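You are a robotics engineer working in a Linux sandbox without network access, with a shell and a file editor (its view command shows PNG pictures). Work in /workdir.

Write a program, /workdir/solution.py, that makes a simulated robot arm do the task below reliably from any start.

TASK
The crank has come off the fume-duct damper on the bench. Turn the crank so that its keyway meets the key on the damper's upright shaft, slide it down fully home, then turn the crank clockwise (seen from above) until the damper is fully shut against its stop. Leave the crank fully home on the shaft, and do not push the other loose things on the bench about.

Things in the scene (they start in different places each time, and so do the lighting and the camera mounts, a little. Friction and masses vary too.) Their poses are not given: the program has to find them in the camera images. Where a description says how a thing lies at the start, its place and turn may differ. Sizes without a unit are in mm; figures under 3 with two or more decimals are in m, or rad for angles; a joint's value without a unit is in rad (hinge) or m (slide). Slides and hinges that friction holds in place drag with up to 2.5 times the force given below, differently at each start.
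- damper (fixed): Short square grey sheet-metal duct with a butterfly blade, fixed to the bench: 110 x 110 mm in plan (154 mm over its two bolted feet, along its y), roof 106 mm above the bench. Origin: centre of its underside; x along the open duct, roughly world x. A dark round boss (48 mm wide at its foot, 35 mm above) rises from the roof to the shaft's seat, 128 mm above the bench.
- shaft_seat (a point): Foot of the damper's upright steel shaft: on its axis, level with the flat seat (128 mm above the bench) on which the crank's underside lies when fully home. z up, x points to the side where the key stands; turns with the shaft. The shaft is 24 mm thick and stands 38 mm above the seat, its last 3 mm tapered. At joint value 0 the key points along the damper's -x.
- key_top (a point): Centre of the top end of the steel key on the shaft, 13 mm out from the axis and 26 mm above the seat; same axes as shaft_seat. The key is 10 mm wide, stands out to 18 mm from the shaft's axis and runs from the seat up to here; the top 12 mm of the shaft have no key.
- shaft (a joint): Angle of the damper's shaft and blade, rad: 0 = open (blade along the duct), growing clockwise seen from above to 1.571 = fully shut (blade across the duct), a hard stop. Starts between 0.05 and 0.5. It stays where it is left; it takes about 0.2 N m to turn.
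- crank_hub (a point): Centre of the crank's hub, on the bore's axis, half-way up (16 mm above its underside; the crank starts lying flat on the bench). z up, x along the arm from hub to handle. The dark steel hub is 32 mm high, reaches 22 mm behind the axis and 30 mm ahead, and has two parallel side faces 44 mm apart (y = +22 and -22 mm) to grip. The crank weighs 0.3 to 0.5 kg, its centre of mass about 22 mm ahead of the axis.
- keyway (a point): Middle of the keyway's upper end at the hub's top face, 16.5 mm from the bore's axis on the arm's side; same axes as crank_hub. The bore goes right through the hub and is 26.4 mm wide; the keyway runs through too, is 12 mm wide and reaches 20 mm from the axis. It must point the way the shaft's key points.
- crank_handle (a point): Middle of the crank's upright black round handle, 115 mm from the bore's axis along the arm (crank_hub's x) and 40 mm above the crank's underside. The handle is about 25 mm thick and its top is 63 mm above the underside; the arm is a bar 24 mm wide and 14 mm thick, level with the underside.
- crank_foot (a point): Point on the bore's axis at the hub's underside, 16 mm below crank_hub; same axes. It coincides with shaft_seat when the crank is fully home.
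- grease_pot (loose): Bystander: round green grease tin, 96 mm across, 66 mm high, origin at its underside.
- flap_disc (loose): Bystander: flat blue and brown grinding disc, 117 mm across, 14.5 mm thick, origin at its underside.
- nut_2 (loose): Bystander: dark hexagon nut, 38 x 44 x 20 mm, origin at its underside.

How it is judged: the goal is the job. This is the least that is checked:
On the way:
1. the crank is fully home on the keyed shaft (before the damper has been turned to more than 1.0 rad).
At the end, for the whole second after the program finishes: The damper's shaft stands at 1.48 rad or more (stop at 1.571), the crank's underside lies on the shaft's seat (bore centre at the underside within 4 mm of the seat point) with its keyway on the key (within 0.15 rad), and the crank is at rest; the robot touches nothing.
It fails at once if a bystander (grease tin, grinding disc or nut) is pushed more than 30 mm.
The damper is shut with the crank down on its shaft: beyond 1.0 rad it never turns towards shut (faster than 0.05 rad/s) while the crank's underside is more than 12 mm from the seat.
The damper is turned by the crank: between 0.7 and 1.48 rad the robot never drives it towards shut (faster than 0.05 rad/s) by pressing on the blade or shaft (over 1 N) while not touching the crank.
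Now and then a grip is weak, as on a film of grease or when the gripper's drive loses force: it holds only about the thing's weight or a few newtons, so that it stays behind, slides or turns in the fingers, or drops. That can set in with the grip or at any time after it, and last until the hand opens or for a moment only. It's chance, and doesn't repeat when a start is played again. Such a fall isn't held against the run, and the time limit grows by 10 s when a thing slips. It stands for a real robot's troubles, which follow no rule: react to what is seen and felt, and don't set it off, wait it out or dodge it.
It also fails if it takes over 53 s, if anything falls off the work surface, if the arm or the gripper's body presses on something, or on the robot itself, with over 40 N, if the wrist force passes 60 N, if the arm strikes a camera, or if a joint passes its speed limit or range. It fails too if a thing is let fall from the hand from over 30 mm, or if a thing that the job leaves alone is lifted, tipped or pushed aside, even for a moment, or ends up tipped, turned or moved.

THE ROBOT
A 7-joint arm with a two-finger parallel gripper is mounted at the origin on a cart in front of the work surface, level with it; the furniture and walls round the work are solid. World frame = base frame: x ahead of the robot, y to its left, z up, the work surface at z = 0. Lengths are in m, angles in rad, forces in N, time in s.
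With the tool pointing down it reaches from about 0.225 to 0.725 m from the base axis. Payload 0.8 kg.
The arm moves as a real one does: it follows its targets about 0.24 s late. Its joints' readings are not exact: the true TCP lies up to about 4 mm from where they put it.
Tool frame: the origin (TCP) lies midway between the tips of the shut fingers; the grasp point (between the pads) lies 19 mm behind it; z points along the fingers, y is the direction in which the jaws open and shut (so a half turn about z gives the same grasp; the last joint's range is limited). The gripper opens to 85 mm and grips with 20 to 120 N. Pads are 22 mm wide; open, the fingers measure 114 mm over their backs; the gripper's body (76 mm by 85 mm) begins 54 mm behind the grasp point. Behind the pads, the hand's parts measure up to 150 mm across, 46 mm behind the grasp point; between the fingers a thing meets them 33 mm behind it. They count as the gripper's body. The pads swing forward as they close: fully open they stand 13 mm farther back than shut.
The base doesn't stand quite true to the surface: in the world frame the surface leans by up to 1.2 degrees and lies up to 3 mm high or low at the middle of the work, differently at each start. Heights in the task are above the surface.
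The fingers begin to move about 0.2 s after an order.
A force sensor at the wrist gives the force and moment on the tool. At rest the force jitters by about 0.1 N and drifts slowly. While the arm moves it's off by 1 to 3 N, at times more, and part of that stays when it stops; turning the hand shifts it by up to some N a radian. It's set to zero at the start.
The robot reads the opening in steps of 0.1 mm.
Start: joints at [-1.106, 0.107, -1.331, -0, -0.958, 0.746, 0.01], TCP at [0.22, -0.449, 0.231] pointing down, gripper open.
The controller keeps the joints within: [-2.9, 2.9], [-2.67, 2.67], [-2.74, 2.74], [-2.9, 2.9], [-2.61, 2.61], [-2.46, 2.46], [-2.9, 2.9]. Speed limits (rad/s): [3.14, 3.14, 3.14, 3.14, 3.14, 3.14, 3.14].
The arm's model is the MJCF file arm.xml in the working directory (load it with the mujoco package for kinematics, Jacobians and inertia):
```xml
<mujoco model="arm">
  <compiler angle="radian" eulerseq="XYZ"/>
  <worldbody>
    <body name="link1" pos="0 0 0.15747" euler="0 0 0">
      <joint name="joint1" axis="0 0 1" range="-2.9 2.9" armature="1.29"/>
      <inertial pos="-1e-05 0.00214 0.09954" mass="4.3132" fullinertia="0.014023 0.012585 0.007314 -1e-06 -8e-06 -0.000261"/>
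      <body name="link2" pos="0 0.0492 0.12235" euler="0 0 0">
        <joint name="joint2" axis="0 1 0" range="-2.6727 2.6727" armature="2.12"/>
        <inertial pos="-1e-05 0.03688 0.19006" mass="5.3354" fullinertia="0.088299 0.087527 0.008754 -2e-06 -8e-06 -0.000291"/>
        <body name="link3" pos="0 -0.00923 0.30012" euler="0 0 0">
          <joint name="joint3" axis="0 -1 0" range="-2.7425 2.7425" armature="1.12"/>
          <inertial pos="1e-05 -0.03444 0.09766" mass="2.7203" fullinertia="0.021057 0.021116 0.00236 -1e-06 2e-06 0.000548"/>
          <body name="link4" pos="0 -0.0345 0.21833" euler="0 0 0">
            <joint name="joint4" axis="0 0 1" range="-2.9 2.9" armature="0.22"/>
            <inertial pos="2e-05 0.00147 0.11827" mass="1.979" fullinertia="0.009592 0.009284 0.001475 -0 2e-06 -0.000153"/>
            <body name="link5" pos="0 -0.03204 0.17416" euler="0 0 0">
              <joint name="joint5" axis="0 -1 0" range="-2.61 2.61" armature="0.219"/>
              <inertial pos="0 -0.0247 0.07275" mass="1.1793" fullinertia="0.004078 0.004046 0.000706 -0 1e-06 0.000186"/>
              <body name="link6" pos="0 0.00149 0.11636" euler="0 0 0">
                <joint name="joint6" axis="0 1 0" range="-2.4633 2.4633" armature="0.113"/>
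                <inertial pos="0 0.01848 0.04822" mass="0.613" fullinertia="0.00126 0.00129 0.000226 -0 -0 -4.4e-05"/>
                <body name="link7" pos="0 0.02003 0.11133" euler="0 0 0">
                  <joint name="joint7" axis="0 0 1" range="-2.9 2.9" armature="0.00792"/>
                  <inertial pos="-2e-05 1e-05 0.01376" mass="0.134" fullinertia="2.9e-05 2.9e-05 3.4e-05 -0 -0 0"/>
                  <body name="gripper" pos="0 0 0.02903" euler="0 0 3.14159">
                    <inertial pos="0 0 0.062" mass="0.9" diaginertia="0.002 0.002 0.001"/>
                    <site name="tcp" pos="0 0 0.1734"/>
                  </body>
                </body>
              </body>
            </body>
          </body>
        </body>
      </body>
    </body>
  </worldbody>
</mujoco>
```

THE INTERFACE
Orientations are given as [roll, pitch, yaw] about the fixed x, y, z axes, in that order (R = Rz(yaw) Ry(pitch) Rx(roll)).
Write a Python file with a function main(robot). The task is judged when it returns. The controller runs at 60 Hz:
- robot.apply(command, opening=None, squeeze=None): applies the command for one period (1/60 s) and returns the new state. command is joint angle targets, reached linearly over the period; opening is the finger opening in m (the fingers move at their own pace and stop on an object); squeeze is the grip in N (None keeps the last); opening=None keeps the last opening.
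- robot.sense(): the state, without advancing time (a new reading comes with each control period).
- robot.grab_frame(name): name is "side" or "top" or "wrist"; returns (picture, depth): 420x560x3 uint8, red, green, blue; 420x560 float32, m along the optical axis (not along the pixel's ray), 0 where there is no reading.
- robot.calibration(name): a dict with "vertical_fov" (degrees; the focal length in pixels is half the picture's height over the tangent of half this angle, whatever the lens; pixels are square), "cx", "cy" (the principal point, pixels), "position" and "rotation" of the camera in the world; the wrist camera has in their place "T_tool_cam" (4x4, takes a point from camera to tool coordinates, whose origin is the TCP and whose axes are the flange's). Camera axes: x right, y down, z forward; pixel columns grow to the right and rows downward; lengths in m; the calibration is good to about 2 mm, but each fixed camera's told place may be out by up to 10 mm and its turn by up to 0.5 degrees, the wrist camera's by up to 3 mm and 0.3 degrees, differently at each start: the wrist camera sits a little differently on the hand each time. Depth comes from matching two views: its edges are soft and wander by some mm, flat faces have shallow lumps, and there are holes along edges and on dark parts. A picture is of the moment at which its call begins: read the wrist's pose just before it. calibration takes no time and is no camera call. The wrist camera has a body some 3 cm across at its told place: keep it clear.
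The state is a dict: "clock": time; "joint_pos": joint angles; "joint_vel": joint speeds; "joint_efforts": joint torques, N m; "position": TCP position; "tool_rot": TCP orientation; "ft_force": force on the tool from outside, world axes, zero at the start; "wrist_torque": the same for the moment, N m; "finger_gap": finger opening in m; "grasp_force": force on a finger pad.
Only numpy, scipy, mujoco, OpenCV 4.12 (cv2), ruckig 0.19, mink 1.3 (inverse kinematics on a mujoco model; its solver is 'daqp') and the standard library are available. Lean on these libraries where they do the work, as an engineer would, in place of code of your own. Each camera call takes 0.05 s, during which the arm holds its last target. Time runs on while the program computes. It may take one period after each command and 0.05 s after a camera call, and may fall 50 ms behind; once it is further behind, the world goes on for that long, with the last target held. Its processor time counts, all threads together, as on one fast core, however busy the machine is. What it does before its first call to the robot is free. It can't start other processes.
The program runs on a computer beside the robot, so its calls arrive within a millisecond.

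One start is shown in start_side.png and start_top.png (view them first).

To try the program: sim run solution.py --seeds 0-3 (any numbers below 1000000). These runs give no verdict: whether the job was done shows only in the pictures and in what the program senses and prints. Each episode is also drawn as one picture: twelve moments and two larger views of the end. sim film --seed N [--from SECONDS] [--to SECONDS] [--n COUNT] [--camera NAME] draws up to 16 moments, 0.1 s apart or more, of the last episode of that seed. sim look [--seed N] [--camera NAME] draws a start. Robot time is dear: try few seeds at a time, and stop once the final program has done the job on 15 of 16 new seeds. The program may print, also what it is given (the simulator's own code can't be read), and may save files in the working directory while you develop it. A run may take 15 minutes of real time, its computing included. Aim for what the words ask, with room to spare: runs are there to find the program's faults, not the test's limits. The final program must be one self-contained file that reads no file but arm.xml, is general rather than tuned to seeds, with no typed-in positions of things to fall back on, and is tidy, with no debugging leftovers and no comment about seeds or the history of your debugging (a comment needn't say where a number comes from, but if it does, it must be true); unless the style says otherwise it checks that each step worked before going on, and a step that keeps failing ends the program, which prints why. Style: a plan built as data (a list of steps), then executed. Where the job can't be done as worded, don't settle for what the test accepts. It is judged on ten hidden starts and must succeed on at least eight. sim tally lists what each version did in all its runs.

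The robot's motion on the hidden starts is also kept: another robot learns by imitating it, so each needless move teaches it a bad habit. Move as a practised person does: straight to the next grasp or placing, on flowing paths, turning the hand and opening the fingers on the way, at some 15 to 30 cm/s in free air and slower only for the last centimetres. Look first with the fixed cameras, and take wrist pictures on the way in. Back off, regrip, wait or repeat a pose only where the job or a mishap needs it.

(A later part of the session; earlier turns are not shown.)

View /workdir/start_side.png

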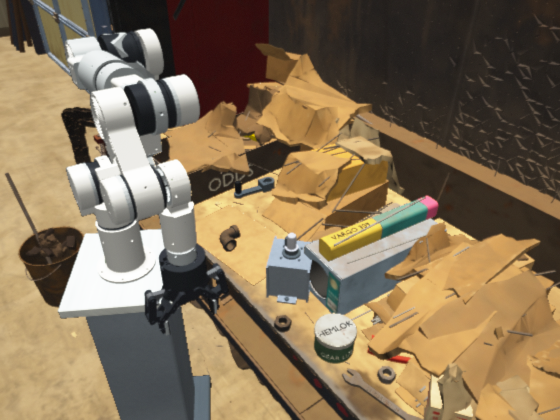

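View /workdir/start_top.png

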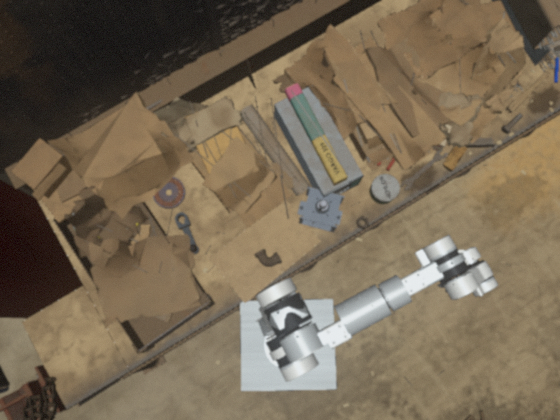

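```bash
cd /workdir; python show.py 1824; cp pics/a.png pics/b.png; python show.py 9136; python show.py 9136 4.2 18 6; echo; python show.py 1824 4.6 12 6
```

View /workdir/pics/a.png

View /workdir/pics/b.png

View /workdir/pics/film_13_1.png

```text
4.21 [415.89 265.63  68.98] cmd- [ -0.04   0.53 -28.69] yaw -0.576 j7 1.147 e-0.005 F [-3.19 -0.49 -0.48] M [0.02 0.14 0.02] gap 64.0 0
4.31 [415.77 265.90  55.34] cmd- [  0.08   0.32 -22.84] yaw -0.574 j7 1.145 e-0.002 F [-4.29 -0.11 -1.31] M [0.01 0.16 0.02] gap 64.0 0
4.41 [416.23 266.27  45.14] cmd- [ -0.38   0.01 -19.68] yaw -0.572 j7 1.144 e-0.001 F [-5.04  0.71 -0.52] M [0.02 0.15 0.03] gap 64.0 0
4.51 [416.29 266.43  36.49] cmd- [ -0.43  -0.08 -18.02] yaw -0.572 j7 1.143 e-0.001 F [-4.07 -0.24 -0.87] M [0.00 0.17 0.03] gap 64.0 0
4.61 [416.32 266.53  28.73] cmd- [ -0.46  -0.13 -15.83] yaw -0.572 j7 1.143 e-0.000 F [-4.30  0.18 -0.39] M [0.02 0.17 0.03] gap 64.0 0
4.71 [416.15 266.50  21.53] cmd- [ -0.29  -0.09 -10.31] yaw -0.571 j7 1.143 e-0.000 F [-4.43 -0.70 -0.08] M [0.02 0.14 0.02] gap 64.0 0
4.81 [415.69 266.25  15.99] cmd- [ 0.17  0.16 -4.79] yaw -0.571 j7 1.143 e-0.000 F [-4.59 -0.65 -0.90] M [0.01 0.17 0.03] gap 64.0 0
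4.91 [415.82 266.35  13.37] cmd- [ 0.04  0.06 -2.16] yaw -0.571 j7 1.143 e-0.000 F [-4.04 -0.26 -0.68] M [0.01 0.16 0.03] gap 64.0 0
5.01 [416.16 266.59  12.45] cmd- [-0.30 -0.18 -1.25] yaw -0.571 j7 1.143 e-0.000 F [-4.31 -0.27 -0.81] M [0.02 0.16 0.03] gap 62.6 0
5.11 [416.15 266.58  11.94] cmd- [-0.28 -0.16 -0.73] yaw -0.571 j7 1.143 e-0.000 F [-4.69 -0.29 -0.69] M [0.01 0.16 0.03] gap 48.4 0
5.21 [417.66 267.47  12.32] cmd- [-1.79 -1.05 -1.01] yaw -0.571 j7 1.142 e0.000 F [-2.43  0.02  0.08] M [0.09 0.05 0.04] gap 42.5 86
5.31 [417.11 267.20  12.29] cmd- [-1.25 -0.78  1.69] yaw -0.571 j7 1.143 e-0.000 F [-4.17 -0.33  3.84] M [-0.08  0.29  0.00] gap 42.5 87
5.41 [417.10 267.19  12.30] cmd- [-1.24 -0.78 11.38] yaw -0.571 j7 1.143 e0.000 F [-4.07  0.23  2.40] M [-0.00  0.23  0.01] gap 42.5 87
5.51 [414.80 265.74  12.38] cmd- [ 1.07  0.68 29.60] yaw -0.571 j7 1.142 e0.001 F [-3.66 -0.29 -4.04] M [0.07 0.01 0.02] gap 42.5 86
5.61 [408.96 262.16  18.32] cmd- [ 6.91  4.26 48.99] yaw -0.571 j7 1.142 e0.001 F [-5.95 -0.67 -5.53] M [-0.09  0.31  0.03] gap 42.5 86
5.71 [413.94 265.39  37.61] cmd- [ 1.92  1.03 57.59] yaw -0.571 j7 1.142 e0.002 F [-3.08 -1.44 -3.26] M [0.04 0.06 0.02] gap 42.5 86
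5.81 [416.38 267.05  62.48] cmd- [-0.52 -0.63 60.72] yaw -0.571 j7 1.143 e0.002 F [-3.27 -0.36 -3.08] M [0.04 0.11 0.03] gap 42.5 86
5.91 [416.15 266.94  87.95] cmd- [-0.28 -0.53 63.26] yaw -0.571 j7 1.143 e0.002 F [-3.63 -1.04 -3.42] M [-0.00  0.14  0.02] gap 42.5 86
6.06 [416.50 267.23 129.20] cmd- [-0.62 -1.29 61.16] yaw -0.571 j7 1.144 e0.001 F [-3.62 -0.04 -3.46] M [-0.01  0.15  0.03] gap 42.5 86
6.16 [416.75 267.46 156.01] cmd- [-0.67 -6.10 52.53] yaw -0.571 j7 1.144 e-0.005 F [-5.29 -0.03 -3.06] M [0.01 0.13 0.03] gap 42.5 86
6.26 [416.40 266.93 180.80] cmd- [  0.23 -18.12  37.34] yaw -0.570 j7 1.144 e-0.021 F [-5.98 -0.56 -2.52] M [0.07 0.16 0.02] gap 42.5 86
6.36 [416.92 262.17 200.22] cmd- [  0.63 -34.36  20.52] yaw -0.572 j7 1.136 e-0.044 F [-4.51  0.37 -2.40] M [0.09 0.13 0.03] gap 42.5 86
6.46 [417.17 249.87 211.38] cmd- [  1.54 -48.73   9.45] yaw -0.577 j7 1.120 e-0.068 F [-4.44  0.61 -3.61] M [0.10 0.13 0.03] gap 42.5 86
6.56 [418.64 231.04 217.90] cmd- [  1.30 -57.87   2.94] yaw -0.587 j7 1.094 e-0.086 F [-6.16 -1.11 -3.51] M [0.08 0.12 0.03] gap 42.5 86
6.66 [419.58 206.98 221.20] cmd- [  1.58 -61.78  -0.36] yaw -0.599 j7 1.060 e-0.098 F [-2.22  0.32 -3.39] M [0.05 0.14 0.03] gap 42.5 86
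6.76 [420.71 180.67 222.13] cmd- [  1.68 -63.45  -1.30] yaw -0.611 j7 1.019 e-0.107 F [-4.36 -0.37 -3.30] M [0.02 0.14 0.02] gap 42.5 86
6.86 [422.12 153.46 222.89] cmd- [  1.49 -64.21  -2.05] yaw -0.624 j7 0.975 e-0.113 F [-3.00 -0.42 -2.00] M [0.02 0.12 0.03] gap 42.5 86
6.96 [423.37 125.81 223.15] cmd- [  1.46 -64.54  -2.31] yaw -0.638 j7 0.928 e-0.117 F [-4.51 -0.38 -2.96] M [0.01 0.12 0.02] gap 42.5 86
7.06 [424.59  98.03 223.27] cmd- [  1.46 -64.72  -2.44] yaw -0.651 j7 0.879 e-0.120 F [-4.29 -0.09 -2.73] M [0.02 0.11 0.02] gap 42.5 86
7.16 [425.82  70.19 223.34] cmd- [  1.45 -64.87  -2.50] yaw -0.664 j7 0.828 e-0.121 F [-2.85  2.06 -1.28] M [0.01 0.09 0.02] gap 42.5 86
7.26 [427.07  42.35 223.33] cmd- [  1.43 -65.00  -2.50] yaw -0.677 j7 0.777 e-0.121 F [-3.85  1.42 -4.07] M [0.01 0.11 0.02] gap 42.5 86
7.36 [428.75  14.60 223.21] cmd- [  0.97 -65.22  -2.37] yaw -0.691 j7 0.725 e-0.120 F [-2.37  0.28 -2.74] M [0.01 0.03 0.03] gap 42.5 86
7.46 [428.19 -12.99 222.65] cmd- [  2.69 -64.39  -1.81] yaw -0.704 j7 0.674 e-0.116 F [-3.89  1.95 -3.39] M [0.01 0.11 0.02] gap 42.5 86
7.56 [428.74 -40.23 222.33] cmd- [  3.07 -58.33  -1.50] yaw -0.717 j7 0.624 e-0.102 F [-2.85  0.78 -4.06] M [-0.02  0.09  0.02] gap 42.5 86
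7.71 [430.42 -77.37 222.31] cmd- [  2.08 -37.15  -1.50] yaw -0.736 j7 0.560 e-0.063 F [-3.43  0.95 -3.69] M [-0.04  0.06  0.02] gap 42.5 86
7.81 [430.67 -95.61 222.05] cmd- [  1.93 -20.89  -1.88] yaw -0.745 j7 0.529 e-0.036 F [-2.33 -0.00 -3.98] M [-0.09  0.06  0.02] gap 42.5 86
7.91 [ 431.12 -106.67  221.83] cmd- [ 1.50 -9.76 -4.00] yaw -0.750 j7 0.511 e-0.018 F [-3.10  0.64 -2.74] M [-0.09  0.06  0.02] gap 42.5 86
8.01 [ 431.99 -111.78  220.74] cmd- [ 0.67 -4.45 -7.31] yaw -0.751 j7 0.501 e-0.008 F [-3.08 -0.35 -3.41] M [-0.04  0.04  0.02] gap 42.5 86
8.11 [ 431.94 -113.71  218.76] cmd- [  0.76  -2.24 -11.42] yaw -0.751 j7 0.497 e-0.003 F [-3.43  0.40 -3.27] M [0.02 0.12 0.02] gap 42.5 86
8.21 [ 434.02 -115.11  215.90] cmd- [ -1.26  -0.53 -15.25] yaw -0.751 j7 0.495 e-0.001 F [-3.44  0.43 -2.27] M [-0.03  0.01  0.02] gap 42.5 86
8.31 [ 433.06 -115.07  209.44] cmd- [ -0.25  -0.29 -14.88] yaw -0.750 j7 0.494 e0.000 F [-3.40 -0.00 -3.44] M [0.01 0.08 0.02] gap 42.5 86
8.41 [ 432.68 -115.24  202.63] cmd- [  0.16   0.08 -12.47] yaw -0.751 j7 0.494 e0.001 F [-3.14  0.12 -3.42] M [0.00 0.06 0.02] gap 42.5 86
8.51 [ 432.71 -115.49  196.91] cmd- [ 0.15  0.44 -9.08] yaw -0.751 j7 0.494 e0.001 F [-3.02  1.38 -3.71] M [0.01 0.04 0.02] gap 42.5 86
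8.61 [ 432.51 -115.53  192.34] cmd- [ 0.35  0.50 -5.23] yaw -0.751 j7 0.494 e0.001 F [-3.07 -0.56 -4.43] M [-0.01  0.05  0.02] gap 42.5 86
8.71 [ 432.64 -115.32  189.59] cmd- [ 0.22  0.30 -3.93] yaw -0.750 j7 0.495 e0.001 F [-3.02 -0.12 -3.25] M [0.01 0.05 0.02] gap 42.5 86
8.81 [ 432.95 -115.29  188.08] cmd- [-0.09  0.29 -4.42] yaw -0.750 j7 0.495 e0.000 F [-2.79  0.33 -3.72] M [0.00 0.05 0.02] gap 42.5 86
8.91 [ 433.05 -115.19  186.38] cmd- [-0.20  0.20 -4.72] yaw -0.750 j7 0.495 e0.000 F [-3.00 -0.07 -3.34] M [0.00 0.05 0.01] gap 42.5 86
9.01 [ 432.91 -115.07  184.34] cmd- [-0.06  0.10 -4.69] yaw -0.750 j7 0.495 e0.000 F [-3.18 -0.00 -3.05] M [-0.01  0.06  0.01] gap 42.5 86
9.11 [ 432.90 -115.03  182.34] cmd- [-0.07  0.07 -4.68] yaw -0.750 j7 0.495 e0.000 F [-3.42 -0.05 -3.62] M [-0.01  0.05  0.01] gap 42.5 86
9.21 [ 432.89 -115.00  180.34] cmd- [-0.06  0.05 -4.68] yaw -0.750 j7 0.495 e0.000 F [-3.34 -0.30 -3.69] M [0.00 0.05 0.01] gap 42.5 86
9.31 [ 432.87 -114.97  178.32] cmd- [-0.05  0.03 -4.66] yaw -0.750 j7 0.495 e0.000 F [-3.01 -0.14 -3.57] M [-0.00  0.05  0.02] gap 42.5 86
9.41 [ 432.87 -114.96  176.32] cmd- [-0.05  0.03 -4.66] yaw -0.750 j7 0.495 e0.000 F [-3.30  0.18 -3.12] M [0.00 0.06 0.02] gap 42.5 86
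9.51 [ 432.86 -114.95  174.32] cmd- [-0.04  0.04 -4.66] yaw -0.750 j7 0.495 e-0.000 F [-2.99  0.24 -3.87] M [0.00 0.04 0.02] gap 42.5 86
9.61 [ 432.85 -114.94  172.32] cmd- [-0.04  0.03 -4.66] yaw -0.750 j7 0.495 e-0.000 F [-2.54 -0.14 -2.86] M [-0.00  0.05  0.01] gap 42.5 86
9.71 [ 433.55 -115.23  171.59] cmd- [-0.75  0.34 -5.93] yaw -0.750 j7 0.495 e-0.000 F [-3.32 -0.31 -2.74] M [-0.08  0.09  0.01] gap 42.5 86
9.81 [ 432.97 -115.48  167.96] cmd- [-0.18  0.60 -4.30] yaw -0.750 j7 0.495 e-0.000 F [-2.76 -1.22 -3.72] M [-0.26 -0.04  0.02] gap 42.5 86
9.91 [ 433.10 -115.42  166.20] cmd- [-0.31  0.55 -4.54] yaw -0.750 j7 0.495 e-0.000 F [-2.72 -0.48 -3.12] M [-0.19 -0.04  0.01] gap 42.5 86
10.01 [ 432.98 -115.45  164.31] cmd- [-0.20  0.60 -4.65] yaw -0.750 j7 0.495 e-0.000 F [-3.16 -0.46 -3.88] M [-0.20 -0.02  0.02] gap 42.5 86
10.11 [ 432.95 -115.44  162.31] cmd- [-0.17  0.60 -4.65] yaw -0.750 j7 0.495 e-0.000 F [-2.39 -0.53 -2.93] M [-0.19 -0.04  0.01] gap 42.5 86
10.21 [ 432.82 -115.49  160.36] cmd- [-0.06  0.66 -4.70] yaw -0.750 j7 0.495 e-0.000 F [-3.03 -0.68 -3.47] M [-0.23 -0.03  0.02] gap 42.5 86
10.31 [ 432.80 -115.48  158.37] cmd- [-0.04  0.66 -4.71] yaw -0.750 j7 0.495 e-0.000 F [-2.59 -1.50 -3.12] M [-0.27 -0.03  0.02] gap 42.5 86
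10.41 [ 432.78 -115.47  156.39] cmd- [-0.02  0.67 -4.73] yaw -0.750 j7 0.495 e-0.000 F [-3.05 -0.83 -2.96] M [-0.29 -0.03  0.02] gap 42.5 86
10.51 [ 432.76 -115.46  154.39] cmd- [-0.01  0.67 -4.73] yaw -0.750 j7 0.495 e-0.000 F [-2.67 -1.31 -2.96] M [-0.30 -0.01  0.02] gap 42.5 86
10.61 [ 432.73 -115.45  152.38] cmd- [ 0.02  0.67 -4.72] yaw -0.750 j7 0.495 e-0.000 F [-2.50 -1.85 -3.01] M [-0.35 -0.02  0.03] gap 42.5 86
10.71 [ 432.71 -115.43  150.40] cmd- [ 0.03  0.67 -4.74] yaw -0.750 j7 0.495 e-0.000 F [-2.67 -2.12 -2.43] M [-0.42  0.00  0.03] gap 42.5 86
10.81 [ 432.69 -115.43  148.41] cmd- [ 0.04  0.67 -4.74] yaw -0.750 j7 0.495 e-0.000 F [-3.19 -2.49 -2.64] M [-0.47  0.02  0.03] gap 42.5 86
10.91 [ 432.67 -115.42  146.41] cmd- [ 0.06  0.68 -4.75] yaw -0.750 j7 0.495 e-0.000 F [-2.47 -2.48 -2.88] M [-0.51  0.03  0.04] gap 42.5 86
11.01 [ 432.65 -115.41  144.41] cmd- [ 0.07  0.68 -4.75] yaw -0.751 j7 0.495 e-0.000 F [-2.93 -2.65 -2.99] M [-0.56  0.04  0.03] gap 42.5 86
11.11 [ 432.63 -115.40  142.41] cmd- [ 0.08  0.68 -4.75] yaw -0.750 j7 0.495 e-0.000 F [-3.40 -3.45 -3.04] M [-0.64  0.07  0.04] gap 42.5 86
11.21 [ 432.60 -115.39  140.41] cmd- [ 0.10  0.68 -4.75] yaw -0.750 j7 0.495 e-0.000 F [-3.64 -2.82 -2.99] M [-0.69  0.09  0.04] gap 42.5 86
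11.31 [ 432.58 -115.38  138.41] cmd- [ 0.12  0.69 -4.75] yaw -0.750 j7 0.495 e-0.000 F [-3.75 -3.88 -2.46] M [-0.75  0.11  0.05] gap 42.5 86
11.41 [ 432.56 -115.37  137.29] cmd- [ 0.13  0.68 -5.05] yaw -0.751 j7 0.495 e-0.000 F [-4.65 -3.59  0.52] M [-0.74  0.29  0.04] gap 42.5 87
11.51 [ 432.55 -115.33  137.13] cmd- [0.14 0.65 0.04] yaw -0.751 j7 0.495 e-0.000 F [-6.80 -2.94  8.24] M [-0.72  0.56  0.04] gap 42.5 88
11.61 [ 432.54 -115.32  137.09] cmd- [0.15 0.63 0.08] yaw -0.751 j7 0.496 e-0.000 F [-7.39 -2.82 10.15] M [-0.70  0.63  0.04] gap 42.5 88
11.71 [ 432.55 -115.32  137.10] cmd- [0.15 0.63 0.07] yaw -0.751 j7 0.496 e-0.000 F [-7.10 -2.87  9.99] M [-0.72  0.59  0.04] gap 42.5 88
11.81 [ 432.54 -115.32  137.11] cmd- [0.15 0.63 0.06] yaw -0.751 j7 0.496 e-0.000 F [-6.65 -3.01  8.33] M [-0.74  0.51  0.04] gap 42.5 88
11.91 [ 432.54 -115.32  137.12] cmd- [0.15 0.63 0.05] yaw -0.751 j7 0.496 e-0.000 F [-6.41 -3.13  7.46] M [-0.76  0.46  0.04] gap 42.5 88
12.01 [ 432.54 -115.32  137.13] cmd- [0.44 0.89 0.04] yaw -0.751 j7 0.496 e0.026 F [-6.25 -3.25  6.87] M [-0.77  0.45  0.03] gap 42.5 87
12.11 [ 432.57 -115.30  137.13] cmd- [1.31 1.60 0.04] yaw -0.754 j7 0.499 e0.103 F [-6.11 -3.31  6.78] M [-0.74  0.41  0.13] gap 42.5 87
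12.21 [ 432.69 -115.41  137.16] cmd- [2.15 2.36 0.01] yaw -0.788 j7 0.533 e0.149 F [-5.88 -4.67  5.64] M [-0.90  0.42  0.12] gap 42.5 87
12.31 [ 433.00 -115.57  137.14] cmd- [2.83 3.09 0.03] yaw -0.839 j7 0.583 e0.178 F [-5.65 -5.47  4.00] M [-1.01  0.32  0.40] gap 42.5 87
12.41 [ 433.75 -114.88  137.14] cmd- [3.13 2.89 0.03] yaw -0.907 j7 0.651 e0.190 F [-5.58 -4.51  3.33] M [-0.98  0.26  0.43] gap 42.5 87
12.51 [ 434.65 -114.12  137.14] cmd- [3.31 2.54 0.03] yaw -0.982 j7 0.726 e0.195 F [-4.49 -3.72  3.35] M [-0.95  0.21  0.44] gap 42.5 87
12.61 [ 435.63 -113.42  137.15] cmd- [3.44 2.15 0.02] yaw -1.059 j7 0.804 e0.197 F [-3.96 -3.77  3.98] M [-0.93  0.21  0.44] gap 42.5 87
12.71 [ 436.68 -112.79  137.14] cmd- [3.52 1.75 0.03] yaw -1.138 j7 0.883 e0.197 F [-3.19 -5.42  4.37] M [-0.92  0.20  0.44] gap 42.5 87
12.81 [ 437.78 -112.23  137.14] cmd- [3.57 1.33 0.02] yaw -1.217 j7 0.962 e0.198 F [-2.71 -4.39  4.01] M [-0.92  0.20  0.44] gap 42.5 87
12.91 [ 438.92 -111.77  137.13] cmd- [3.58 0.91 0.03] yaw -1.297 j7 1.041 e0.198 F [-1.72 -5.08  3.56] M [-0.93  0.18  0.44] gap 42.5 87
13.01 [ 440.10 -111.39  137.11] cmd- [3.56 0.49 0.04] yaw -1.376 j7 1.120 e0.198 F [-0.67 -5.99  4.01] M [-0.95  0.15  0.44] gap 42.5 87
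13.11 [ 441.29 -111.11  137.09] cmd- [3.48 0.07 0.06] yaw -1.455 j7 1.199 e0.195 F [-0.33 -4.66  3.65] M [-0.96  0.11  0.45] gap 42.5 87
13.21 [ 442.50 -110.93  137.09] cmd- [ 3.11 -0.27  0.06] yaw -1.534 j7 1.277 e0.176 F [ 0.77 -5.84  3.75] M [-0.96  0.07  0.45] gap 42.5 87
13.31 [ 443.62 -110.84  137.07] cmd- [ 2.60 -0.51  0.07] yaw -1.607 j7 1.350 e0.147 F [ 1.17 -5.65  3.26] M [-0.95  0.02  0.45] gap 42.5 87
13.41 [ 444.58 -110.83  137.07] cmd- [ 2.09 -0.65  0.08] yaw -1.669 j7 1.410 e0.118 F [ 1.91 -5.20  3.05] M [-0.93 -0.02  0.45] gap 42.5 87
13.51 [ 445.34 -110.86  137.06] cmd- [ 1.66 -0.72  0.08] yaw -1.718 j7 1.459 e0.093 F [ 1.87 -5.18  3.22] M [-0.93 -0.04  0.45] gap 42.5 87
13.61 [ 445.92 -110.91  137.05] cmd- [ 1.35 -0.77  0.09] yaw -1.755 j7 1.496 e0.075 F [ 2.34 -5.88  3.04] M [-0.95 -0.06  0.44] gap 42.5 87
13.71 [ 446.41 -110.98  137.05] cmd- [ 1.13 -0.80  0.09] yaw -1.787 j7 1.528 e0.063 F [ 2.35 -6.20  3.03] M [-0.95 -0.07  0.45] gap 42.5 87
13.81 [ 446.85 -111.04  137.05] cmd- [ 0.96 -0.83  0.09] yaw -1.816 j7 1.555 e0.056 F [ 2.29 -6.20  3.47] M [-0.93 -0.07  0.45] gap 42.5 87
13.91 [ 447.23 -111.11  137.06] cmd- [ 0.85 -0.87  0.08] yaw -1.840 j7 1.579 e0.052 F [ 2.45 -5.87  3.42] M [-0.87 -0.07  0.44] gap 42.5 87
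14.01 [ 447.57 -111.18  137.06] cmd- [ 0.77 -0.92  0.07] yaw -1.863 j7 1.601 e0.049 F [ 2.88 -5.40  3.61] M [-0.82 -0.08  0.44] gap 42.5 87
14.11 [ 447.89 -111.26  137.06] cmd- [ 0.71 -0.96  0.08] yaw -1.884 j7 1.622 e0.048 F [ 3.08 -5.07  3.65] M [-0.75 -0.08  0.43] gap 42.5 87
14.21 [ 448.21 -111.35  137.06] cmd- [ 0.66 -1.00  0.07] yaw -1.905 j7 1.642 e0.047 F [ 3.48 -4.91  3.33] M [-0.69 -0.09  0.44] gap 42.5 87
14.31 [ 448.51 -111.43  137.06] cmd- [ 0.61 -1.04  0.07] yaw -1.926 j7 1.663 e0.047 F [ 3.27 -4.44  3.34] M [-0.63 -0.10  0.44] gap 42.5 87
14.41 [ 448.81 -111.53  137.06] cmd- [ 0.57 -1.08  0.07] yaw -1.946 j7 1.683 e0.046 F [ 4.15 -4.87  3.17] M [-0.57 -0.13  0.44] gap 42.5 87
14.51 [ 449.11 -111.63  137.06] cmd- [ 0.52 -1.12  0.07] yaw -1.966 j7 1.703 e0.046 F [ 3.87 -4.20  3.76] M [-0.50 -0.14  0.44] gap 42.5 87
14.61 [ 449.40 -111.73  137.06] cmd- [ 0.48 -1.17  0.07] yaw -1.986 j7 1.722 e0.046 F [ 4.20 -4.41  3.10] M [-0.44 -0.17  0.44] gap 42.5 87
14.71 [ 449.69 -111.84  137.06] cmd- [ 0.43 -1.20  0.06] yaw -2.006 j7 1.742 e0.046 F [ 4.05 -3.80  2.80] M [-0.37 -0.16  0.44] gap 42.5 87
14.81 [ 449.77 -111.94  137.06] cmd- [ 0.60 -1.26  0.06] yaw -2.019 j7 1.755 e0.053 F [ 3.95 -3.49  3.48] M [-0.39 -0.20  0.79] gap 42.5 87
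14.91 [ 449.83 -112.04  137.05] cmd- [ 0.78 -1.32  0.07] yaw -2.032 j7 1.768 e0.060 F [ 3.11 -4.19  2.81] M [-0.42 -0.20  1.22] gap 42.5 87
15.01 [ 449.91 -112.14  137.05] cmd- [ 0.78 -1.28  0.07] yaw -2.045 j7 1.781 e-0.010 F [ 2.63 -4.01  3.10] M [-0.40 -0.16  1.74] gap 42.5 87
15.11 [ 449.94 -112.16  137.05] cmd- [ 0.75 -1.25  0.07] yaw -2.048 j7 1.783 e-0.013 F [ 2.55 -3.36  3.70] M [-0.34 -0.10  1.72] gap 42.5 87
15.21 [ 449.92 -112.17  137.05] cmd- [ 0.77 -1.24  0.07] yaw -2.045 j7 1.780 e-0.009 F [ 2.20 -2.85  4.08] M [-0.22 -0.04  1.42] gap 42.5 87
15.31 [ 449.90 -112.18  137.05] cmd- [ 0.79 -1.24  0.07] yaw -2.042 j7 1.777 e-0.006 F [ 2.01 -2.23  4.23] M [-0.12  0.02  1.24] gap 42.5 87
15.41 [ 449.88 -112.18  137.05] cmd- [ 0.81 -1.24  0.07] yaw -2.041 j7 1.775 e-0.005 F [ 1.79 -1.92  4.62] M [-0.05  0.09  1.15] gap 42.5 87
15.51 [ 449.87 -112.18  137.05] cmd- [ 0.82 -1.24  0.07] yaw -2.040 j7 1.775 e-0.004 F [ 1.44 -1.31  4.68] M [0.05 0.15 1.08] gap 42.5 87
15.61 [ 449.87 -112.19  137.05] cmd- [ 0.82 -1.23  0.07] yaw -2.040 j7 1.774 e-0.003 F [ 1.32 -0.94  4.89] M [0.13 0.18 1.05] gap 42.5 87
15.71 [ 451.01 -114.18  135.41] cmd- [-0.32  0.76  1.71] yaw -2.063 j7 1.795 e-0.025 F [ 6.44 -3.97 -0.61] M [-0.12 -0.15  0.02] gap 50.8 0
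15.81 [ 452.85 -115.02  136.81] cmd- [-2.16  1.60  0.45] yaw -2.055 j7 1.787 e-0.016 F [ 5.45 -3.66  0.26] M [-0.10 -0.18  0.00] gap 63.6 0
15.91 [ 451.78 -115.25  135.89] cmd- [-1.09  1.76  3.40] yaw -2.050 j7 1.781 e-0.011 F [ 5.15 -3.76 -1.32] M [-0.16 -0.13  0.00] gap 64.0 0
16.01 [ 451.97 -114.92  136.82] cmd- [-1.27  1.22  8.83] yaw -2.045 j7 1.778 e-0.007 F [ 5.53 -3.71  0.10] M [-0.13 -0.20  0.01] gap 64.0 0
16.11 [ 450.38 -114.49  138.63] cmd- [ 0.31  0.43 18.26] yaw -2.043 j7 1.775 e-0.005 F [ 5.33 -3.90 -0.60] M [-0.13 -0.16 -0.00] gap 64.0 0
16.21 [ 450.45 -114.48  145.01] cmd- [ 0.25 -0.07 26.77] yaw -2.041 j7 1.774 e-0.003 F [ 5.63 -4.83 -1.34] M [-0.14 -0.17 -0.00] gap 64.0 0
16.31 [ 450.78 -114.45  155.52] cmd- [-0.07 -0.62 32.10] yaw -2.039 j7 1.773 e-0.002 F [ 5.37 -4.76 -0.64] M [-0.14 -0.17 -0.01] gap 64.0 0
16.41 [ 451.19 -114.60  168.99] cmd- [-0.48 -0.93 32.59] yaw -2.037 j7 1.772 e-0.001 F [ 4.82 -4.71 -0.11] M [-0.13 -0.19  0.01] gap 64.0 0
16.51 [ 451.64 -114.78  183.57] cmd- [-0.92 -1.07 27.64] yaw -2.036 j7 1.772 e-0.001 F [ 5.90 -3.21  0.20] M [-0.12 -0.20  0.00] gap 64.0 0
16.61 [ 451.74 -115.38  196.72] cmd- [-1.02 -0.62 19.25] yaw -2.036 j7 1.771 e-0.001 F [ 5.54 -4.12 -0.29] M [-0.13 -0.18  0.00] gap 64.0 0
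16.71 [ 451.54 -115.83  206.44] cmd- [-0.82 -0.21 10.61] yaw -2.036 j7 1.771 e-0.000 F [ 5.18 -3.19 -0.13] M [-0.13 -0.18  0.01] gap 64.0 0
16.81 [ 451.17 -116.08  212.10] cmd- [-0.45  0.04  4.98] yaw -2.036 j7 1.771 e-0.000 F [ 5.73 -3.84  0.09] M [-0.14 -0.19 -0.00] gap 64.0 0
16.91 [ 450.72 -116.15  214.59] cmd- [0.00 0.12 2.48] yaw -2.036 j7 1.771 e-0.000 F [ 5.90 -4.45 -0.45] M [-0.16 -0.19 -0.00] gap 64.0 0
17.01 [ 450.55 -115.96  215.66] cmd- [ 0.17 -0.08  1.41] yaw -2.036 j7 1.771 e-0.000 F [ 5.65 -4.56 -0.31] M [-0.15 -0.19  0.01] gap 64.0 0

4.61 [396.69 274.22  21.76] cmd- [ -0.72  -0.31 -15.86] yaw -2.026 j7 2.641 e-0.000 F [-3.72 -0.87  0.90] M [ 0.01  0.02 -0.04] gap 64.0 0
4.71 [396.41 274.10  14.55] cmd- [ -0.47  -0.21 -10.32] yaw -2.026 j7 2.641 e-0.000 F [-3.46 -1.55 -0.43] M [ 0.02 -0.00 -0.05] gap 64.0 0
4.81 [395.87 273.77   9.01] cmd- [ 0.08  0.12 -4.80] yaw -2.026 j7 2.641 e-0.000 F [-4.13 -0.54  0.29] M [ 0.00  0.01 -0.05] gap 64.0 0
4.91 [395.96 273.85   6.39] cmd- [-0.01  0.04 -2.18] yaw -2.026 j7 2.641 e0.000 F [-4.42 -0.86  0.06] M [ 0.00  0.02 -0.04] gap 64.0 0
5.01 [396.27 274.07   5.45] cmd- [-0.33 -0.18 -1.24] yaw -2.026 j7 2.641 e-0.000 F [-4.40 -0.85  0.18] M [ 0.02  0.01 -0.04] gap 62.6 0
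5.11 [396.23 274.06   4.93] cmd- [-0.29 -0.17 -0.72] yaw -2.026 j7 2.641 e0.000 F [-4.15 -0.65  0.35] M [ 0.01  0.01 -0.04] gap 48.4 0
5.21 [397.70 275.46   5.34] cmd- [-1.76 -1.57 -1.02] yaw -2.026 j7 2.641 e0.001 F [-1.33  0.83 15.71] M [ 0.01  0.01 -0.05] gap 42.6 87
5.31 [397.26 274.96   5.42] cmd- [-1.32 -1.06  1.56] yaw -2.025 j7 2.641 e0.001 F [-4.32 -0.66  2.92] M [-0.10  0.15 -0.04] gap 42.6 84
5.41 [397.21 274.91   5.23] cmd- [-1.26 -1.02 11.45] yaw -2.026 j7 2.641 e0.001 F [-3.85 -0.72  1.03] M [ 0.06 -0.04 -0.03] gap 43.4 40
5.51 [394.60 273.09   5.50] cmd- [ 1.35  0.80 29.48] yaw -2.026 j7 2.641 e0.000 F [-3.40 -0.22 -2.22] M [ 0.09 -0.08 -0.05] gap 43.6 22
5.61 [390.45 270.28  12.44] cmd- [ 5.49  3.62 47.87] yaw -2.026 j7 2.641 e0.001 F [-5.14 -0.41 -3.41] M [-0.01  0.09 -0.04] gap 43.6 18
5.71 [393.78 272.78  31.32] cmd- [ 2.16  1.11 56.89] yaw -2.026 j7 2.641 e0.000 F [-5.38 -0.70 -2.57] M [ 0.04  0.04 -0.05] gap 41.9 0
5.81 [396.82 274.61  56.01] cmd- [-0.87 -0.72 60.19] yaw -2.026 j7 2.641 e0.000 F [-4.64 -0.85 -0.45] M [ 0.02 -0.02 -0.05] gap 26.1 0
5.91 [396.90 274.76  81.65] cmd- [-0.96 -0.87 62.56] yaw -2.026 j7 2.641 e0.000 F [-5.29  0.57 -0.84] M [ 0.00  0.01 -0.05] gap 10.0 0
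6.06 [397.01 274.89 122.80] cmd- [-1.04 -1.22 61.35] yaw -2.026 j7 2.641 e-0.002 F [-3.96 -1.56  1.78] M [ 0.00  0.04 -0.05] gap 0.0 0
6.16 [397.35 275.16 149.92] cmd- [-1.01 -4.68 53.71] yaw -2.026 j7 2.641 e-0.031 F [-3.30  0.10 -0.53] M [ 0.02  0.01 -0.05] gap 0.0 0
6.26 [397.33 274.52 175.20] cmd- [  0.16 -14.04  39.34] yaw -2.018 j7 2.633 e-0.112 F [-3.87  0.62  1.83] M [ 0.03  0.01 -0.05] gap 0.0 0
6.36 [397.87 270.97 195.62] cmd- [  1.67 -28.18  22.33] yaw -1.988 j7 2.596 e-0.236 F [-4.44  0.68  0.37] M [ 0.05  0.01 -0.04] gap 0.0 0
6.46 [398.68 261.61 208.70] cmd- [  3.58 -42.26   9.47] yaw -1.920 j7 2.511 e-0.365 F [-3.53 -0.28 -0.30] M [ 0.06  0.01 -0.04] gap 0.0 0
6.56 [401.02 246.26 216.48] cmd- [  4.15 -52.06   1.68] yaw -1.811 j7 2.371 e-0.458 F [-3.46  1.18  0.79] M [ 0.06 -0.02 -0.05] gap 0.0 0
6.66 [403.38 225.39 220.61] cmd- [  4.71 -56.35  -2.44] yaw -1.668 j7 2.188 e-0.509 F [-3.33 -1.88  0.02] M [ 0.03  0.03 -0.04] gap 0.0 0
6.76 [406.09 201.89 221.65] cmd- [  4.92 -58.02  -3.48] yaw -1.506 j7 1.977 e-0.535 F [-1.06 -0.99  1.03] M [ 0.00  0.01 -0.02] gap 0.0 0
6.86 [409.20 177.37 222.44] cmd- [  4.72 -58.66  -4.27] yaw -1.334 j7 1.753 e-0.549 F [-0.18  1.37 -0.32] M [ 0.01 -0.00 -0.01] gap 0.0 0
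6.96 [412.19 152.27 222.71] cmd- [  4.64 -58.72  -4.54] yaw -1.157 j7 1.522 e-0.557 F [-2.46  1.39  0.39] M [ 0.01 -0.01  0.01] gap 0.0 0
7.06 [415.18 127.02 222.85] cmd- [  4.57 -58.64  -4.68] yaw -0.979 j7 1.287 e-0.561 F [ 0.90  0.24 -0.62] M [ 0.00 -0.01  0.01] gap 0.0 0
7.16 [418.06 101.98 222.91] cmd- [  4.60 -58.76  -4.74] yaw -0.799 j7 1.049 e-0.564 F [-0.01  4.34  0.27] M [ 0.02 -0.00  0.02] gap 0.0 0
7.26 [420.95  76.80 222.91] cmd- [  4.56 -58.17  -4.74] yaw -0.620 j7 0.810 e-0.560 F [ 1.77  0.97 -0.42] M [ 0.02 -0.01  0.04] gap 0.0 0
7.36 [423.82  51.71 222.90] cmd- [  4.07 -53.58  -4.73] yaw -0.441 j7 0.572 e-0.517 F [-0.56  2.94  1.12] M [ 0.01 -0.02  0.07] gap 0.0 0
7.51 [426.58  16.49 222.69] cmd- [  3.26 -35.23  -4.58] yaw -0.198 j7 0.245 e-0.351 F [1.87 2.08 1.20] M [-0.02 -0.01  0.08] gap 0.0 0
7.61 [427.24  -0.79 221.78] cmd- [  2.88 -20.68  -4.54] yaw -0.076 j7 0.082 e-0.214 F [ 1.57  4.39 -1.24] M [-0.00  0.00  0.09] gap 0.0 0
7.71 [428.58 -12.32 221.67] cmd- [ 1.46 -9.23 -7.13] yaw 0.004 j7 -0.025 e-0.108 F [2.47 4.47 0.44] M [-0.02 -0.03  0.10] gap 0.0 0
7.81 [428.75 -17.98 220.92] cmd- [  1.12  -3.45 -11.17] yaw 0.048 j7 -0.083 e-0.050 F [1.59 5.66 0.87] M [ 0.01 -0.02  0.10] gap 0.0 0
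7.91 [430.34 -20.46 219.98] cmd- [ -0.70  -0.81 -16.58] yaw 0.070 j7 -0.111 e-0.022 F [1.81 5.22 1.17] M [ 0.01 -0.02  0.10] gap 0.0 0
8.01 [430.55 -20.94 214.31] cmd- [ -1.17  -0.16 -17.66] yaw 0.080 j7 -0.123 e-0.009 F [1.54 6.27 0.86] M [ 0.03 -0.03  0.10] gap 0.0 0
8.11 [429.55 -20.95 206.45] cmd- [ -0.38  -0.01 -15.75] yaw 0.085 j7 -0.129 e-0.004 F [2.06 5.97 0.30] M [ 0.03 -0.02  0.10] gap 0.0 0
8.21 [429.41 -20.92 199.50] cmd- [ -0.40   0.06 -12.91] yaw 0.087 j7 -0.131 e-0.001 F [ 2.12  6.62 -0.79] M [ 0.03 -0.02  0.10] gap 0.0 0
8.31 [429.02 -20.84 193.34] cmd- [-0.07  0.04 -8.76] yaw 0.088 j7 -0.132 e-0.000 F [1.53 6.15 0.18] M [ 0.03 -0.02  0.10] gap 0.0 0
8.41 [428.85 -20.81 188.91] cmd- [ 0.07  0.02 -4.99] yaw 0.088 j7 -0.132 e-0.000 F [2.48 5.84 0.11] M [ 0.04 -0.02  0.11] gap 0.0 0
8.51 [428.87 -20.81 186.33] cmd- [ 0.04  0.04 -4.07] yaw 0.088 j7 -0.132 e-0.000 F [2.10 5.70 0.06] M [ 0.03 -0.02  0.10] gap 0.0 0
8.61 [429.09 -20.83 184.77] cmd- [-0.19  0.07 -4.50] yaw 0.088 j7 -0.132 e-0.000 F [ 1.96  6.25 -0.03] M [ 0.03 -0.02  0.11] gap 0.0 0
8.71 [429.08 -20.83 182.96] cmd- [-0.19  0.09 -4.69] yaw 0.088 j7 -0.132 e-0.000 F [2.03 5.54 0.00] M [ 0.03 -0.02  0.10] gap 0.0 0
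8.81 [428.97 -20.83 180.94] cmd- [-0.10  0.11 -4.68] yaw 0.088 j7 -0.132 e0.000 F [2.27 5.74 0.20] M [ 0.03 -0.02  0.10] gap 0.0 0
8.91 [428.94 -20.82 178.94] cmd- [-0.08  0.12 -4.67] yaw 0.088 j7 -0.132 e0.000 F [ 1.45  5.49 -0.20] M [ 0.03 -0.02  0.10] gap 0.0 0
9.01 [428.91 -20.82 176.93] cmd- [-0.06  0.14 -4.66] yaw 0.088 j7 -0.132 e0.000 F [ 1.95  5.73 -0.49] M [ 0.03 -0.02  0.10] gap 0.0 0
9.11 [428.89 -20.82 174.92] cmd- [-0.05  0.16 -4.66] yaw 0.088 j7 -0.132 e0.000 F [1.95 5.23 0.17] M [ 0.02 -0.02  0.10] gap 0.0 0
9.21 [428.87 -20.82 172.92] cmd- [-0.04  0.18 -4.65] yaw 0.088 j7 -0.132 e0.000 F [2.20 5.76 0.77] M [ 0.03 -0.03  0.10] gap 0.0 0
9.31 [428.85 -20.82 170.92] cmd- [-0.04  0.19 -4.66] yaw 0.088 j7 -0.132 e0.000 F [ 2.13  6.20 -0.06] M [ 0.03 -0.02  0.11] gap 0.0 0
9.41 [428.84 -20.82 168.92] cmd- [-0.05  0.21 -4.65] yaw 0.088 j7 -0.132 e0.000 F [ 1.90  6.05 -0.35] M [ 0.03 -0.01  0.11] gap 0.0 0
9.51 [428.83 -20.82 166.92] cmd- [-0.05  0.24 -4.66] yaw 0.088 j7 -0.132 e0.000 F [2.05 5.69 0.14] M [ 0.03 -0.03  0.10] gap 0.0 0
9.61 [429.17 -20.93 166.43] cmd- [-0.40  0.36 -6.16] yaw 0.088 j7 -0.132 e0.000 F [0.51 5.94 6.66] M [0.05 0.28 0.11] gap -0.0 3
9.71 [429.20 -20.93 166.33] cmd- [-0.44  0.37 -0.00] yaw 0.088 j7 -0.132 e0.000 F [-0.79  6.10 12.47] M [0.06 0.53 0.10] gap -0.0 6
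9.81 [429.20 -20.93 166.31] cmd- [-0.43  0.37  0.02] yaw 0.088 j7 -0.132 e0.000 F [-1.15  5.98 13.11] M [0.08 0.53 0.10] gap -0.0 6
9.91 [429.18 -20.93 166.33] cmd- [-0.42  0.36 -0.00] yaw 0.088 j7 -0.132 e0.000 F [-0.80  5.96 11.70] M [0.06 0.44 0.10] gap -0.0 6
10.01 [429.18 -20.92 166.36] cmd- [-0.42  0.36 -0.03] yaw 0.088 j7 -0.132 e0.000 F [-0.37  5.87  9.84] M [0.04 0.37 0.10] gap -0.0 5
10.11 [429.18 -20.92 166.37] cmd- [-0.41  0.36 -0.05] yaw 0.088 j7 -0.132 e0.000 F [-0.26  5.83  9.19] M [0.04 0.33 0.10] gap -0.0 4
10.21 [429.17 -20.92 166.38] cmd- [-0.41  0.36 -0.05] yaw 0.088 j7 -0.132 e0.000 F [-0.00  5.82  8.70] M [0.03 0.31 0.10] gap -0.0 4
10.31 [429.17 -20.92 166.38] cmd- [-0.41  0.36 -0.06] yaw 0.088 j7 -0.132 e0.000 F [0.02 5.78 8.38] M [0.04 0.31 0.10] gap -0.0 4
10.41 [429.17 -20.92 166.38] cmd- [-0.40  0.36 -0.06] yaw 0.088 j7 -0.132 e0.000 F [0.09 5.82 8.41] M [0.03 0.30 0.10] gap -0.0 4
10.51 [429.17 -20.92 166.38] cmd- [-0.41  0.36 -0.06] yaw 0.088 j7 -0.132 e0.000 F [0.19 5.78 8.37] M [0.03 0.31 0.10] gap -0.0 4
10.61 [429.17 -20.92 166.39] cmd- [-0.41  0.36 -0.06] yaw 0.088 j7 -0.132 e0.000 F [0.12 5.81 8.30] M [0.03 0.30 0.10] gap -0.0 4
```

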